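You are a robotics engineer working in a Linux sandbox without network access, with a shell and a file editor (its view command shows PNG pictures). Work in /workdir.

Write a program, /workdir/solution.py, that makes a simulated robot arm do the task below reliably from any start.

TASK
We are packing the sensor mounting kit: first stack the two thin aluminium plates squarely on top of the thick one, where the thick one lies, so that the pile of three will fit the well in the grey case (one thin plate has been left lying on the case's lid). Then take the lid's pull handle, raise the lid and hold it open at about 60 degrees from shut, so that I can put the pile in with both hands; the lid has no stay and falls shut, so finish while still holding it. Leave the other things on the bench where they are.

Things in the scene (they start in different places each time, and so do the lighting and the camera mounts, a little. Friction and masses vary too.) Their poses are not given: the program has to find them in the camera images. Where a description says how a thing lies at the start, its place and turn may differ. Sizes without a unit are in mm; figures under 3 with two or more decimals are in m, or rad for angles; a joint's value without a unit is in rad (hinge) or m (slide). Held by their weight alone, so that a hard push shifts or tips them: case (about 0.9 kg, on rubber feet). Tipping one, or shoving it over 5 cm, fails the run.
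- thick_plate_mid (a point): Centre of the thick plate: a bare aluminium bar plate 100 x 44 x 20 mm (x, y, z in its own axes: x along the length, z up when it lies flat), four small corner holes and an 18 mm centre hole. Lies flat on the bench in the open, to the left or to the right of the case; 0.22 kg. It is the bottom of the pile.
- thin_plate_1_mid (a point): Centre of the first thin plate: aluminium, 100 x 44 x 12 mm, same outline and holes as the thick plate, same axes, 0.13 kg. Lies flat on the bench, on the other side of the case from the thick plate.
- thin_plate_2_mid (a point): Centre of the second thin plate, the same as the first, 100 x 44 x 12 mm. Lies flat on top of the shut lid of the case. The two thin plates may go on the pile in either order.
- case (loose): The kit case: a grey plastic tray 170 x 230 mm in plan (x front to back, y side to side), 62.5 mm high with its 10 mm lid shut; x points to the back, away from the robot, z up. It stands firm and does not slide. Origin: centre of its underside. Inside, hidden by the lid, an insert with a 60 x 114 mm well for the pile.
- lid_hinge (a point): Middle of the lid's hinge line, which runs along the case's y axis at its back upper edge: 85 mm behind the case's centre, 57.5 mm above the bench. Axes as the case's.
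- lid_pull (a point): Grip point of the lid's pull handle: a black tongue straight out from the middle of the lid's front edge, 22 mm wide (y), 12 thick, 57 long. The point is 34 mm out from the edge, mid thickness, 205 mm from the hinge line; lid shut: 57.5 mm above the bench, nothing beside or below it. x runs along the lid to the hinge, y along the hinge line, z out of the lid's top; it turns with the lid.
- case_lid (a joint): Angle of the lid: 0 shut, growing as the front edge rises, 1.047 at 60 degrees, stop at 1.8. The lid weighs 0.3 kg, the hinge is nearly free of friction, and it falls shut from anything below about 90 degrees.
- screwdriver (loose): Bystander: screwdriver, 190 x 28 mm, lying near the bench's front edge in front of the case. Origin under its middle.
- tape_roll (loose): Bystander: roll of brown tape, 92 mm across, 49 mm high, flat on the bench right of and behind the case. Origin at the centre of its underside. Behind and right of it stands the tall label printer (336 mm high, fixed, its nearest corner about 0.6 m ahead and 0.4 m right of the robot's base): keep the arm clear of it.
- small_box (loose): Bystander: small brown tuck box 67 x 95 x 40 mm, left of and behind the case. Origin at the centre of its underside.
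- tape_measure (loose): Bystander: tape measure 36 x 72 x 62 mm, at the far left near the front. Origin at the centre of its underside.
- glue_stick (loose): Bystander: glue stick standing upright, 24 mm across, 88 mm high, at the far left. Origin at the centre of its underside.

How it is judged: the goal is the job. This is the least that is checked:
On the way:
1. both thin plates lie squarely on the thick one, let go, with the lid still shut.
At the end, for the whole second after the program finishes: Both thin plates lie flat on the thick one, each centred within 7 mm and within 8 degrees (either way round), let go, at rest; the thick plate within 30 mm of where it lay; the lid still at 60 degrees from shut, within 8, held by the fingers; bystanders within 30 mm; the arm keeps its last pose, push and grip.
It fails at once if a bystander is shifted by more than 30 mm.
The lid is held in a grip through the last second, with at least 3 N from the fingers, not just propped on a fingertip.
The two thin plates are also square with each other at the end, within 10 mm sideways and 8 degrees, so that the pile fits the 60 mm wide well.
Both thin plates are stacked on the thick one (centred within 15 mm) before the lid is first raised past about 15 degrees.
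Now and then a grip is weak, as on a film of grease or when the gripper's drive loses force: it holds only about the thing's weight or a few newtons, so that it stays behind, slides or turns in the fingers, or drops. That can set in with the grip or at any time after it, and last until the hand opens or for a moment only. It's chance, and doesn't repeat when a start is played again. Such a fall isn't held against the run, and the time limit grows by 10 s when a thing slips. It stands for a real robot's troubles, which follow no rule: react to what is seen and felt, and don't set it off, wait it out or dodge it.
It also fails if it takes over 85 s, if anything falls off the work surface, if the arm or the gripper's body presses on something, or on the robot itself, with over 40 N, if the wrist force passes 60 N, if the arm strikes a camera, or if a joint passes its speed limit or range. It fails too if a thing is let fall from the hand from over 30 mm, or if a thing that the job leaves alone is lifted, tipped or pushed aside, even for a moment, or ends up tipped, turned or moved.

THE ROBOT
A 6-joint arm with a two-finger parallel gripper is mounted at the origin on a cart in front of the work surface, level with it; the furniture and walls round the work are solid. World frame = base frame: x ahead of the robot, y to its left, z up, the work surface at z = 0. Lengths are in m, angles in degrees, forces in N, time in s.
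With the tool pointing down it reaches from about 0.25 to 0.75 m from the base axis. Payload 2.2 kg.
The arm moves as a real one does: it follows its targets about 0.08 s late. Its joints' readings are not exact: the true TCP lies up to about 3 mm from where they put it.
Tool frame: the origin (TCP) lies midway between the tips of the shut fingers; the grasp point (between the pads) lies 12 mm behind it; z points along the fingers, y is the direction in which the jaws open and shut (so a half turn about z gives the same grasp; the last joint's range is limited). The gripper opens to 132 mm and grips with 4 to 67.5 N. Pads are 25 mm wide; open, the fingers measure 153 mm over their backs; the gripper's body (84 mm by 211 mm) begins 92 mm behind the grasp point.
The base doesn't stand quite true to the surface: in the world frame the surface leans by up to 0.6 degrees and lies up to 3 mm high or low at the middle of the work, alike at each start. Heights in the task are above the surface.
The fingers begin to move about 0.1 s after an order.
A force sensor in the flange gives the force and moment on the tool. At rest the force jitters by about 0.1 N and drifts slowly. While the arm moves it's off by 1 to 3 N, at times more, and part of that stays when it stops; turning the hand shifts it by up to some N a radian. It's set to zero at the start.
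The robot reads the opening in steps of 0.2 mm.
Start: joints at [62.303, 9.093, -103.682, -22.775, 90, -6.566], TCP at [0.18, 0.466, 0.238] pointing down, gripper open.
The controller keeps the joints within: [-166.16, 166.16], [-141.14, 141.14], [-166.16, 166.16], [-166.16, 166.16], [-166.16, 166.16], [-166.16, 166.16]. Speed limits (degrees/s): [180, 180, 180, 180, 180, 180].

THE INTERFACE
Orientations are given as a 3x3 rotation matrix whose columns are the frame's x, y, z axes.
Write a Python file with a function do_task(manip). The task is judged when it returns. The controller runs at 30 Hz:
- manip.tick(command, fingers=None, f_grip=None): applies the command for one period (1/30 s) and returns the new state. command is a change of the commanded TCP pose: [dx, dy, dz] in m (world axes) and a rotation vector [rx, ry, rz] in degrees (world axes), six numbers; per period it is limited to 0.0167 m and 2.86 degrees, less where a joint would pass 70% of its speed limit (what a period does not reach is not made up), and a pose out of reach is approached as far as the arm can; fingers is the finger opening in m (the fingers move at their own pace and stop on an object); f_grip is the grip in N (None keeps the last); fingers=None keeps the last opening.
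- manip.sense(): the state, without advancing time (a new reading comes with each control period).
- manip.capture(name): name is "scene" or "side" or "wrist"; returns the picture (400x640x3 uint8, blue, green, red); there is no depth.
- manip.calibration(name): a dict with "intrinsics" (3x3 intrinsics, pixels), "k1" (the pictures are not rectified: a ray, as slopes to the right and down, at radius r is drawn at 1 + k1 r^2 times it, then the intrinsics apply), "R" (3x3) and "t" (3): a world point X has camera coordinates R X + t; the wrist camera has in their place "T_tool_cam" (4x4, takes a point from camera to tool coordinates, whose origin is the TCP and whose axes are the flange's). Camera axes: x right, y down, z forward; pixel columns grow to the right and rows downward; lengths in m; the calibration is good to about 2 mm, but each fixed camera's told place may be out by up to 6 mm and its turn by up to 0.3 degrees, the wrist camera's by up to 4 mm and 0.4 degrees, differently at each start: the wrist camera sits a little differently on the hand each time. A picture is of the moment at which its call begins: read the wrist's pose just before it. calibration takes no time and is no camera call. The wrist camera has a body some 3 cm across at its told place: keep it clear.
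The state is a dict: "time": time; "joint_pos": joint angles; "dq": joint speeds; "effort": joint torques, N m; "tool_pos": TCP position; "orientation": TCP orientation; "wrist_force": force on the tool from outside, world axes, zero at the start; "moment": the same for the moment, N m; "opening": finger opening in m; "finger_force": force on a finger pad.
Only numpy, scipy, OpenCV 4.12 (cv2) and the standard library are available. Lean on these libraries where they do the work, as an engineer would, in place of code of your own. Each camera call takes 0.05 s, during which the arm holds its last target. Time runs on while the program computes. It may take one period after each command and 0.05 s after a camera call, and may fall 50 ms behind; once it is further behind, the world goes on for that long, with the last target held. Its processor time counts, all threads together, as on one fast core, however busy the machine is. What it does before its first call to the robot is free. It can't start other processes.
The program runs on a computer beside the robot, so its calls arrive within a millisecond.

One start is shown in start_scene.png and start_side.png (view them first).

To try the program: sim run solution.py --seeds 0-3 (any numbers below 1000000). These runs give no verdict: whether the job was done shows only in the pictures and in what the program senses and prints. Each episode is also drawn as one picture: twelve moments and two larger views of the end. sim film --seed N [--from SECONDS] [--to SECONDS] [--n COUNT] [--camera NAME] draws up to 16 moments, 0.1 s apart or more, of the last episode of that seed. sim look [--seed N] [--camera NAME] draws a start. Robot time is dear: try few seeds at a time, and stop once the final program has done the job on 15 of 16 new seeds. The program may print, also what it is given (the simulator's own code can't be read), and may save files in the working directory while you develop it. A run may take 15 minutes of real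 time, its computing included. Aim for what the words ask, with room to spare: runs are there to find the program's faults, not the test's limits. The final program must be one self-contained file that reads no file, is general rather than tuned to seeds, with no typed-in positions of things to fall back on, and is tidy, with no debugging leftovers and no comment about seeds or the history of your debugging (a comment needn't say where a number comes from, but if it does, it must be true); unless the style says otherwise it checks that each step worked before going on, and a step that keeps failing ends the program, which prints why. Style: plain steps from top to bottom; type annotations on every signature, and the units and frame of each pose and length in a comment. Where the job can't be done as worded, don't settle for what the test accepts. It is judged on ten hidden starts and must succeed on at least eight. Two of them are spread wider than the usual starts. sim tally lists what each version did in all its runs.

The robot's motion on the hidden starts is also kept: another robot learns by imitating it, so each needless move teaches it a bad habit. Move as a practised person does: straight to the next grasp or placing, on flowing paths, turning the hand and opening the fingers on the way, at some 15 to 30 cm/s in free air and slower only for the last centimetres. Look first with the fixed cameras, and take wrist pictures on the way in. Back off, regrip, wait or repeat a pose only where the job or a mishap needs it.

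View /workdir/start_scene.png

View /workdir/start_side.png

```bash
cd /workdir; ls -la; sim --help; sim run --help; sim look --help; sim film --help; nproc; python3 -V; python3 -c "import matplotlib"
```

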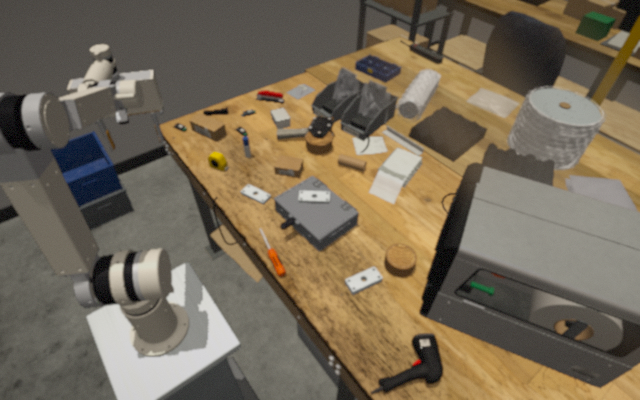

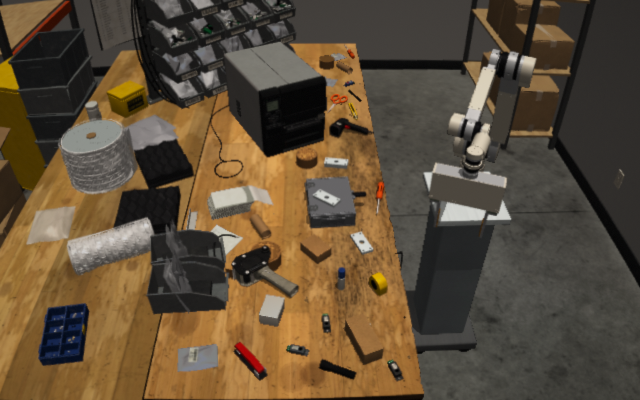

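```text
total 744
drwxr-xr-x  3 agent agent   4096 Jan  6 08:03 .
drwxr-xr-x 23 root  root    4096 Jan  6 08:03 ..
drwxr-xr-x  2 agent agent   4096 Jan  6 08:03 pics
-rw-r--r--  1 agent agent 405020 Jan  1  1970 start_scene.png
-rw-r--r--  1 agent agent 340152 Jan  1  1970 start_side.png
usage: sim [-h] {run,look,film,tally} ...

positional arguments:
  {run,look,film,tally}

options:
  -h, --help            show this help message and exit
usage: sim run [-h] [--seeds SEEDS] [--film] program

positional arguments:
  program

options:
  -h, --help     show this help message and exit
  --seeds SEEDS
  --film
usage: sim look [-h] [--seed SEED] [--camera CAMERA]

options:
  -h, --help       show this help message and exit
  --seed SEED
  --camera CAMERA
usage: sim film [-h] [--seed SEED] [--from START] [--to STOP] [--n N]
                [--camera CAMERA]

options:
  -h, --help       show this help message and exit
  --seed SEED
  --from START
  --to STOP
  --n N
  --camera CAMERA
4
Python 3.13.15
Traceback (most recent call last):
  File "<string>", line 1, in <module>
    import matplotlib
ModuleNotFoundError: No module named 'matplotlib'
```

```bash
cd /workdir; mkdir -p d; cat > probe.py <<'E'
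import numpy as np, cv2, pickle, time, os
def do_task(m):
    s=m.sense(); 
    d={'s':s}
    for n in ('scene','side','wrist'):
        d[n]=(m.capture(n),m.calibration(n))
    k=len([f for f in os.listdir('d') if f.startswith('st')])
    pickle.dump(d,open(f'd/st{k}.pkl','wb'))
    if k==0:
        print(s)
        for n in ('scene','side','wrist'): print(n,d[n][1])
E
sim run probe.py --seeds 0-7; ls d pics; sim look --seed 0 --camera wrist
```

```text
seed 0: ran (1.45 s)
  peaks (forces smoothed over 0.04 s; joint_speed as a share of its limit): {'wrist_N': 0.17, 'joint_speed': 0.0}
  printed:
    {'time': 0.0, 'joint_pos': array([  62.30270153,    9.13584032, -103.73878452,  -22.75351359,
             90.00010213,   -6.56740213]), 'dq': array([ 0.03068535, -0.03964114, -0.086287  , -0.04550786, -0.07109575,
            0.00568322]), 'effort': array([ 5.72843755e-02, -1.55125517e+01,  1.64188006e+01, -2.99443724e+00,
            2.03836374e-03,  4.21523335e-03]), 'tool_pos': array([0.18004304, 0.46594929, 0.23762853]), 'orientation': array([[ 3.60482533e-01,  9.32765445e-01, -9.84067753e-04],
           [ 9.32763601e-01, -3.60483794e-01, -1.87075276e-03],
           [-2.09971401e-03, -2.43528888e-04, -9.99997766e-01]]), 'wrist_force': array([0., 0., 0.]), 'moment': array([-3.06280665e-05, -4.30946680e-04,  2.60684128e-04]), 'finger_force': 0.0, 'opening': 0.13233}
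    scene {'intrinsics': array([[382.05393218,   0.        , 323.03335005],
           [  0.        , 382.05393218, 198.37649264],
           [  0.        ,   0.        ,   1.        ]]), 'k1': -0.02658198311464662, 'R': array([[ 0.78306865, -0.621639  , -0.01919498],
           [-0.46370546, -0.56299828, -0.68411269],
           [ 0.41446439,  0.54460802, -0.7291237 ]]), 't': array([-0.39837322,  0.35308754,  1.02473675])}
    side {'intrinsics': array([[527.04392789,   0.        , 326.73150437],
           [  0.        , 527.04392789, 194.90590895],
           [  0.        ,   0.        ,   1.        ]]), 'k1': -0.1683793353142603, 'R': array([[-0.99854301,  0.05256739, -0.01218717],
           [ 0.04225696,  0.6212915 , -0.78243928],
           [-0.033559  , -0.78181427, -0.62260762]]), 't': array([ 0.57086396, -0.01579288,  2.16560011])}
    wrist {'intrinsics': array([[392.89841167,   0.        , 322.9238432 ],
           [  0.        , 392.89841167, 193.05731089],
           [  0.        ,   0.        ,   1.        ]]), 'k1': -0.06397712914815337, 'T_tool_cam': array([[ 1.23601543e-03, -9.68113930e-01, -2.50507265e-01,
             7.99407754e-02],
           [ 9.99999043e-01,  1.35222977e-03, -2.91800841e-04,
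            -2.28130314e-03],
           [ 6.21239842e-04, -2.50506665e-01,  9.68114676e-01,
            -1.98924739e-01],
           [ 0.00000000e+00,  0.00000000e+00,  0.00000000e+00,
             1.00000000e+00]])}
seed 1: ran (1.45 s)
  peaks (forces smoothed over 0.04 s; joint_speed as a share of its limit): {'wrist_N': 0.17, 'joint_speed': 0.0}
seed 2: ran (1.45 s)
  peaks (forces smoothed over 0.04 s; joint_speed as a share of its limit): {'wrist_N': 0.17, 'joint_speed': 0.0}
seed 3: ran (1.45 s)
  peaks (forces smoothed over 0.04 s; joint_speed as a share of its limit): {'wrist_N': 0.17, 'joint_speed': 0.0}
seed 4: ran (1.45 s)
  peaks (forces smoothed over 0.04 s; joint_speed as a share of its limit): {'wrist_N': 0.17, 'joint_speed': 0.0}
seed 5: ran (1.45 s)
  peaks (forces smoothed over 0.04 s; joint_speed as a share of its limit): {'wrist_N': 0.17, 'joint_speed': 0.0}
seed 6: ran (1.45 s)
  peaks (forces smoothed over 0.04 s; joint_speed as a share of its limit): {'wrist_N': 0.17, 'joint_speed': 0.0}
seed 7: ran (1.45 s)
  peaks (forces smoothed over 0.04 s; joint_speed as a share of its limit): {'wrist_N': 0.17, 'joint_speed': 0.0}
8 run
d:
st0.pkl
st1.pkl
st2.pkl
st3.pkl
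st4.pkl
st5.pkl
st6.pkl
st7.pkl

pics:
picture: /workdir/pics/look_1.png
```

```bash
cd /workdir; cat > u.py <<'E'
import numpy as np, cv2, pickle
def proj(c,X):
    P=X@np.array(c['R']).T+c['t']; xy=P[...,:2]/P[...,2:]
    r2=(xy**2).sum(-1,keepdims=True); xy=xy*(1+c['k1']*r2); K=c['intrinsics']
    return xy*K[0,0]+K[:2,2]
def ortho(img,c,z,res=0.0015,xr=(0.2,0.8),yr=(-0.45,0.5)):
    xs=np.arange(xr[1],xr[0],-res); ys=np.arange(yr[1],yr[0],-res)
    X,Y=np.meshgrid(xs,ys,indexing='ij')
    uv=proj(c,np.stack([X,Y,np.full_like(X,z)],-1)).astype('f4')
    return cv2.remap(img,uv[...,0],uv[...,1],cv2.INTER_CUBIC)
E
python3 -c "
from u import *
for g in (0,1):
  rows=[]
  for k in range(4*g,4*g+4):
    d=pickle.load(open(f'd/st{k}.pkl','rb'))
    rows.append(np.hstack([ortho(*d[n],0.016) for n in ('scene','side')]))
    for n in ('scene','side'): print(n,-d[n][1]['R'].T@d[n][1]['t'])
    print(d['wrist'][1]['T_tool_cam'][:3,3])
  cv2.imwrite(f'o{g}.png',np.vstack(rows))
"
```

View /workdir/o0.png

View /workdir/o1.png

View /workdir/pics/look_1.png

```text
scene [ 0.05096531 -0.6069365   0.98106476]
side [0.64337496 1.67290021 1.34291937]
[ 0.07994078 -0.0022813  -0.19892474]
scene [ 0.06713075 -0.58853911  0.98368122]
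side [0.66090751 1.67800205 1.3661356 ]
[ 0.07994064 -0.00228    -0.19892347]
scene [ 0.05582582 -0.59549938  0.9938772 ]
side [0.64295681 1.67045364 1.35791644]
[ 0.07994118 -0.00228094 -0.19892404]
scene [ 0.04628195 -0.60719568  0.98964823]
side [0.66599708 1.67292614 1.36125763]
[ 0.07994291 -0.00227975 -0.1989214 ]
scene [ 0.05786547 -0.57927098  0.98221515]
side [0.67189353 1.66774116 1.35208793]
[ 0.07994301 -0.00228064 -0.19892227]
scene [ 0.06863734 -0.57894366  1.00631931]
side [0.64617087 1.66795479 1.36716872]
[ 0.07994059 -0.00228026 -0.19892378]
scene [ 0.06228943 -0.58463536  1.00530753]
side [0.64992346 1.67927504 1.36666811]
[ 0.07993994 -0.00227948 -0.19892346]
scene [ 0.03704152 -0.60028271  0.97795696]
side [0.64518687 1.65385737 1.33727095]
[ 0.07993916 -0.00227853 -0.19892306]
```

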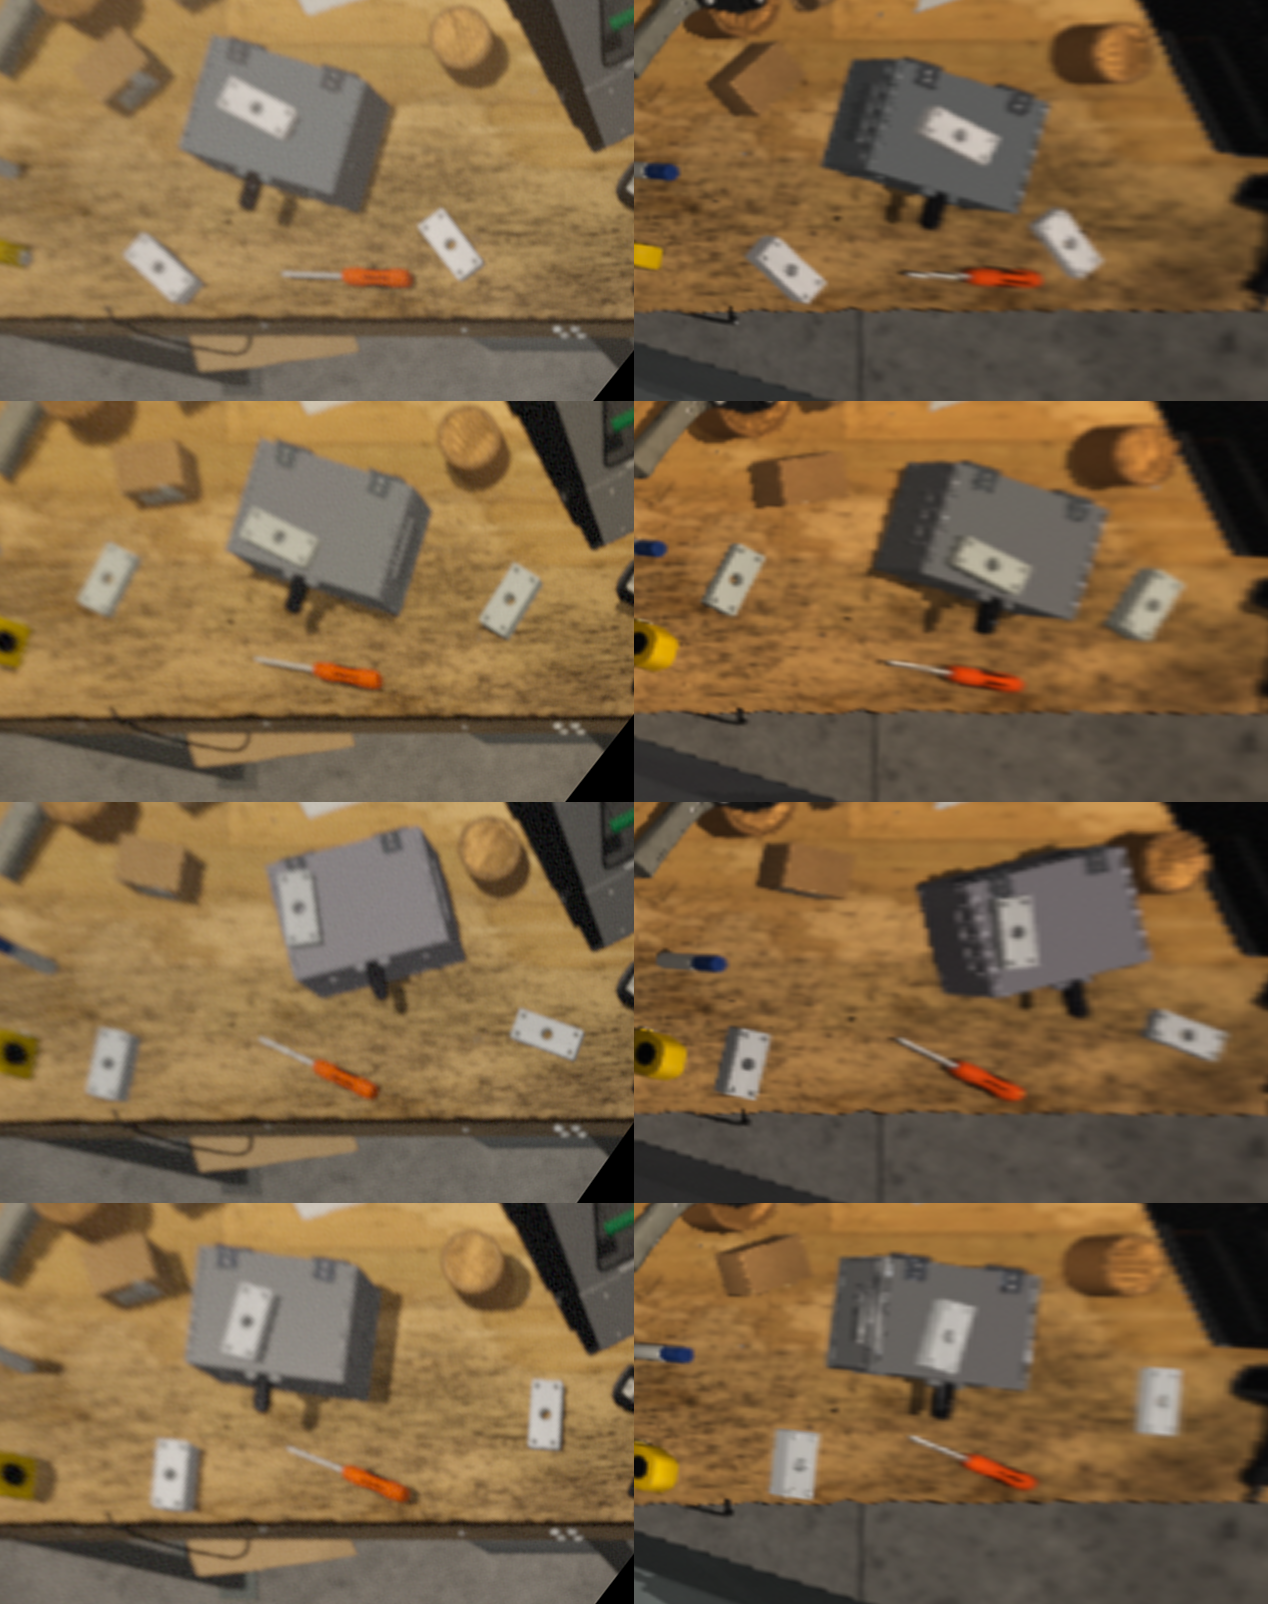

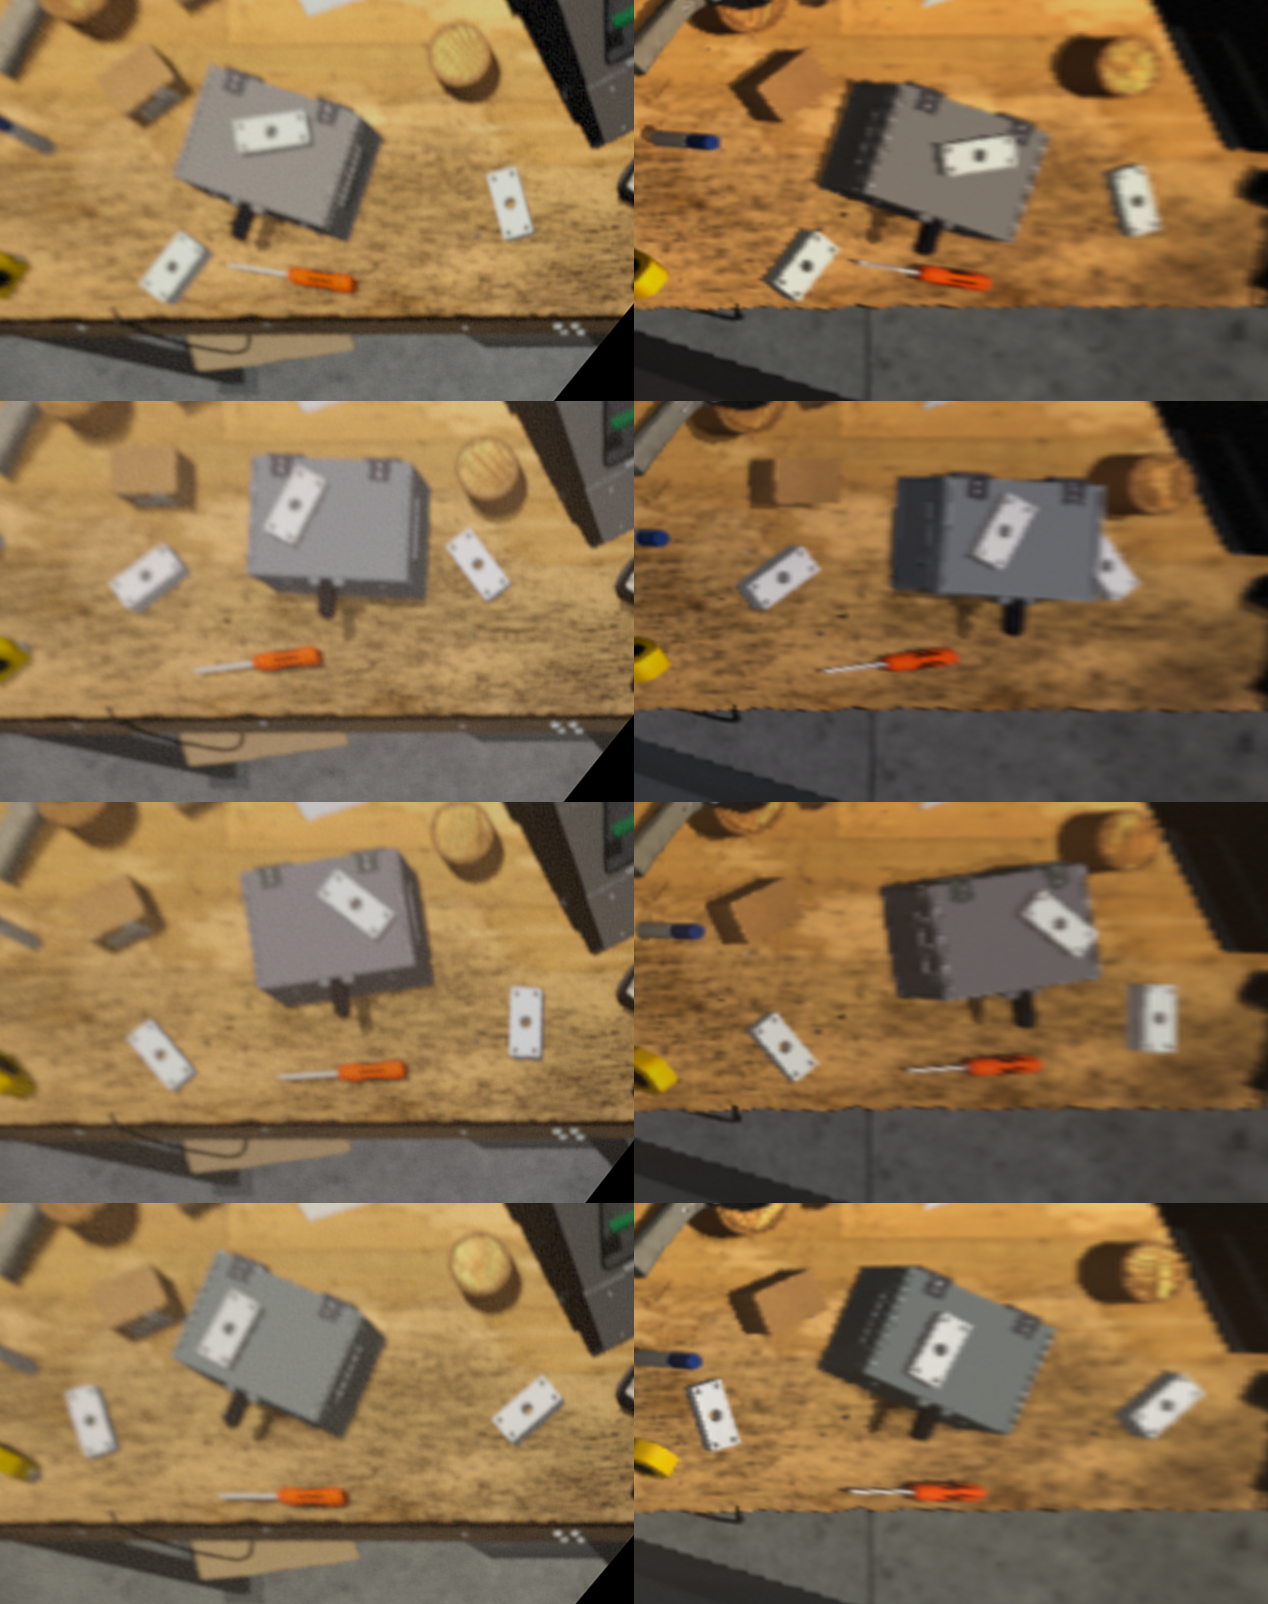

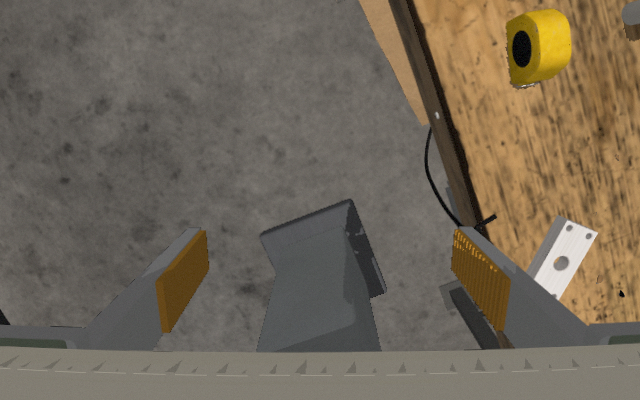

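```bash
cd /workdir; cat > co.py <<'E'
from u import *
import time
RES=0.003; XR=(0.25,0.85); YR=(-0.55,0.55)
def grid_xy(r,c): return np.array([XR[1]-r*RES,YR[1]-c*RES])
def local(half,yaw):
    n=int(half/RES); a=-np.arange(-n,n+1)*RES
    X,Y=np.meshgrid(a,a,indexing='ij')
    return X*np.cos(yaw)+Y*np.sin(yaw), -X*np.sin(yaw)+Y*np.cos(yaw), n
def soft(d): return np.clip(0.5+d/(2*RES),0,1)
def plates(img,c,z):
    o=ortho(img,c,z,RES,XR,YR).astype('f4').min(2)
    best=np.full(o.shape,-1,'f4'); ang=np.zeros(o.shape)
    for yaw in np.radians(np.arange(0,180,7.5)):
        u,v,n=local(0.075,yaw)
        d=np.minimum(0.05-abs(u),0.022-abs(v))
        T=(soft(d)*(1-0.7*soft(0.009-np.hypot(u,v)))).astype('f4'); M=(d>-0.014).astype('f4')
        K=(T-(T*M).sum()/M.sum())*M; K/=np.linalg.norm(K)
        m1=cv2.filter2D(o,-1,M); m2=cv2.filter2D(o*o,-1,M)
        s=cv2.filter2D(o,-1,K)/np.sqrt(np.maximum(m2-m1*m1/M.sum(),0)+M.sum()*100)
        ang[s>best]=yaw; best=np.maximum(best,s)
    out=[]
    for i in range(5):
        r,cc=np.unravel_index(best.argmax(),best.shape); out.append((*grid_xy(r,cc),np.degrees(ang[r,cc]),best[r,cc]))
        cv2.circle(best,(int(cc),int(r)),15,-1,-1)
    return np.array(out)
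def case(d):
    g=[];dk=[]
    for n in ('scene','side'):
        o=ortho(*d[n],0.0625,RES,XR,YR).astype('f4')
        sat=(o[...,2]-o[...,0])/(o.max(2)+10)
        g.append(np.clip((0.35-sat)/0.15,0,1)); dk.append(np.clip((60-o.max(2))/20,0,1))
    G=np.minimum(*g)*(1-np.maximum(*dk)); D=np.minimum(*dk)
    res=[]
    for yaw in np.radians(np.arange(-60,61,3)):
        u,v,n=local(0.18,yaw)
        dd=np.minimum(0.085-abs(u),0.115-abs(v))
        I=soft(dd); Rg=soft(dd+0.02)-I; H=soft(np.minimum(0.024-abs(u+0.118),0.011-abs(v)))
        s=cv2.filter2D(G,-1,(I/I.sum()-Rg/Rg.sum()).astype('f4'))+0.3*cv2.filter2D(D,-1,(H/H.sum()).astype('f4'))
        r,cc=np.unravel_index(s.argmax(),s.shape); res.append((s.max(),*grid_xy(r,cc),np.degrees(yaw)))
    return max(res)
if __name__=='__main__':
  np.set_printoptions(precision=3,suppress=True,linewidth=200)
  for k in range(8):
    d=pickle.load(open(f'd/st{k}.pkl','rb')); t=time.time()
    print(k,np.array(case(d)),time.time()-t)
    for n in ('scene','side'):
        print(n,*plates(*d[n],0.016)[:4])
        print(n,' lid',*plates(*d[n],0.0745)[:3])
    print(time.time()-t)
E
python3 co.py
```

```text
0 [  0.875   0.595   0.067 -18.   ] 1.0625638961791992
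scene [ 0.433 -0.176 37.5    0.939] [ 0.4    0.262 45.     0.91 ] [ 0.64   0.115 60.     0.854] [  0.814   0.001 105.      0.647]
scene  lid [ 0.412 -0.2   37.5    0.954] [ 0.379  0.211 45.     0.933] [ 0.604  0.073 60.     0.901]
side [ 0.394  0.265 45.     0.916] [ 0.436 -0.152 37.5    0.915] [ 0.598  0.01  60.     0.909] [  0.769   0.451 142.5     0.656]
side  lid [ 0.406  0.328 45.     0.925] [ 0.601  0.085 60.     0.918] [ 0.445 -0.071 37.5    0.917]
4.711670637130737
1 [  1.077   0.592  -0.008 -18.   ] 0.9823222160339355
scene [  0.502  -0.263 150.      0.902] [  0.535   0.34  150.      0.88 ] [ 0.598  0.082 67.5    0.809] [  0.814   0.004 105.      0.638]
scene  lid [  0.478  -0.284 150.      0.921] [  0.508   0.283 150.      0.881] [ 0.565  0.043 67.5    0.846]
side [  0.532   0.346 150.      0.92 ] [  0.496  -0.278 150.      0.891] [ 0.556 -0.038 67.5    0.84 ] [  0.739   0.463 142.5     0.663]
side  lid [  0.538   0.406 150.      0.92 ] [  0.502  -0.194 150.      0.895] [ 0.559  0.037 60.     0.86 ]
4.686763048171997
2 [ 1.034  0.619 -0.065 15.   ] 0.9687905311584473
scene [ 0.454 -0.32  67.5    0.926] [  0.409   0.34  165.      0.907] [0.643 0.055 7.5   0.837] [  0.811   0.001 112.5     0.651]
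scene  lid [ 0.43  -0.335 67.5    0.932] [  0.388   0.283 165.      0.914] [0.607 0.016 7.5   0.866]
side [ 0.451 -0.332 67.5    0.927] [  0.406   0.328 165.      0.927] [ 0.604 -0.077  7.5    0.814] [  0.742   0.457 142.5     0.647]
side  lid [  0.418   0.388 165.      0.934] [ 0.46  -0.242 67.5    0.931] [ 0.607 -0.002  7.5    0.832]
4.537967681884766
3 [ 0.858  0.613  0.073 -6.   ] 0.9811670780181885
scene [ 0.484 -0.317  0.     0.928] [  0.394   0.244 172.5     0.909] [  0.625   0.13  165.      0.813] [ 0.253 -0.353 90.     0.671]
scene  lid [ 0.457 -0.335  0.     0.931] [  0.373   0.193 172.5     0.925] [  0.589   0.088 165.      0.856]
side [  0.601   0.028 165.      0.861] [  0.502  -0.29  172.5     0.842] [  0.409   0.253 172.5     0.805] [  0.838   0.028 112.5     0.687]
side  lid [  0.604   0.1   165.      0.875] [  0.511  -0.206 172.5     0.845] [  0.418   0.313 172.5     0.794]
4.612106084823608
4 [  0.939   0.556   0.07  -18.   ] 0.9589593410491943
scene [ 0.496 -0.263 15.     0.943] [  0.4     0.244 142.5     0.925] [ 0.604  0.094 97.5    0.865] [  0.748   0.496 150.      0.664]
scene  lid [ 0.469 -0.284 15.     0.952] [  0.379   0.193 142.5     0.934] [ 0.571  0.055 97.5    0.901]
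side [  0.403   0.241 142.5     0.938] [ 0.499 -0.254 15.     0.928] [ 0.568 -0.02  97.5    0.895] [  0.742   0.466 142.5     0.658]
side  lid [  0.412   0.304 142.5     0.936] [ 0.508 -0.17  15.     0.921] [ 0.571  0.055 97.5    0.912]
4.496553897857666
5 [ 0.795  0.595 -0.02  -3.   ] 0.9414336681365967
scene [ 0.556 -0.215 37.5    0.935] [  0.538   0.283 127.5     0.91 ] [  0.646   0.058 150.      0.84 ] [  0.817   0.007 105.      0.63 ]
scene  lid [ 0.526 -0.239 37.5    0.942] [  0.511   0.232 127.5     0.924] [  0.61    0.022 150.      0.874]
side [  0.535   0.277 127.5     0.944] [  0.604  -0.056 150.      0.895] [ 0.553 -0.212 30.     0.771] [  0.742   0.472 142.5     0.67 ]
side  lid [  0.541   0.337 127.5     0.948] [  0.607   0.019 150.      0.911] [ 0.556 -0.131 30.     0.76 ]
4.752035617828369
6 [ 0.896  0.601 -0.014  9.   ] 0.9901952743530273
scene [ 0.472 -0.287  0.     0.937] [ 0.421  0.259 37.5    0.93 ] [ 0.649 -0.032 52.5    0.868] [  0.808   0.004 112.5     0.66 ]
scene  lid [ 0.448 -0.305  0.     0.953] [ 0.4    0.211 37.5    0.94 ] [ 0.613 -0.065 52.5    0.91 ]
side [ 0.433  0.274 37.5    0.947] [ 0.619 -0.14  52.5    0.912] [ 0.475 -0.287  0.     0.91 ] [  0.742   0.469 142.5     0.663]
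side  lid [ 0.442  0.334 37.5    0.946] [ 0.619 -0.062 52.5    0.934] [ 0.484 -0.203  0.     0.911]
4.629807233810425
7 [  0.9     0.577   0.07  -24.   ] 0.9625763893127441
scene [  0.493  -0.29  127.5     0.924] [ 0.475  0.367 15.     0.92 ] [  0.613   0.157 150.      0.849] [  0.808   0.001 105.      0.662]
scene  lid [ 0.448  0.307 15.     0.933] [  0.466  -0.308 135.      0.926] [  0.577   0.112 150.      0.892]
side [ 0.481  0.376 15.     0.936] [  0.496  -0.299 127.5     0.925] [  0.58    0.04  150.      0.893] [  0.742   0.466 142.5     0.681]
side  lid [ 0.49   0.433 15.     0.935] [  0.505  -0.215 127.5     0.93 ] [  0.583   0.112 150.      0.915]
4.548703193664551
```

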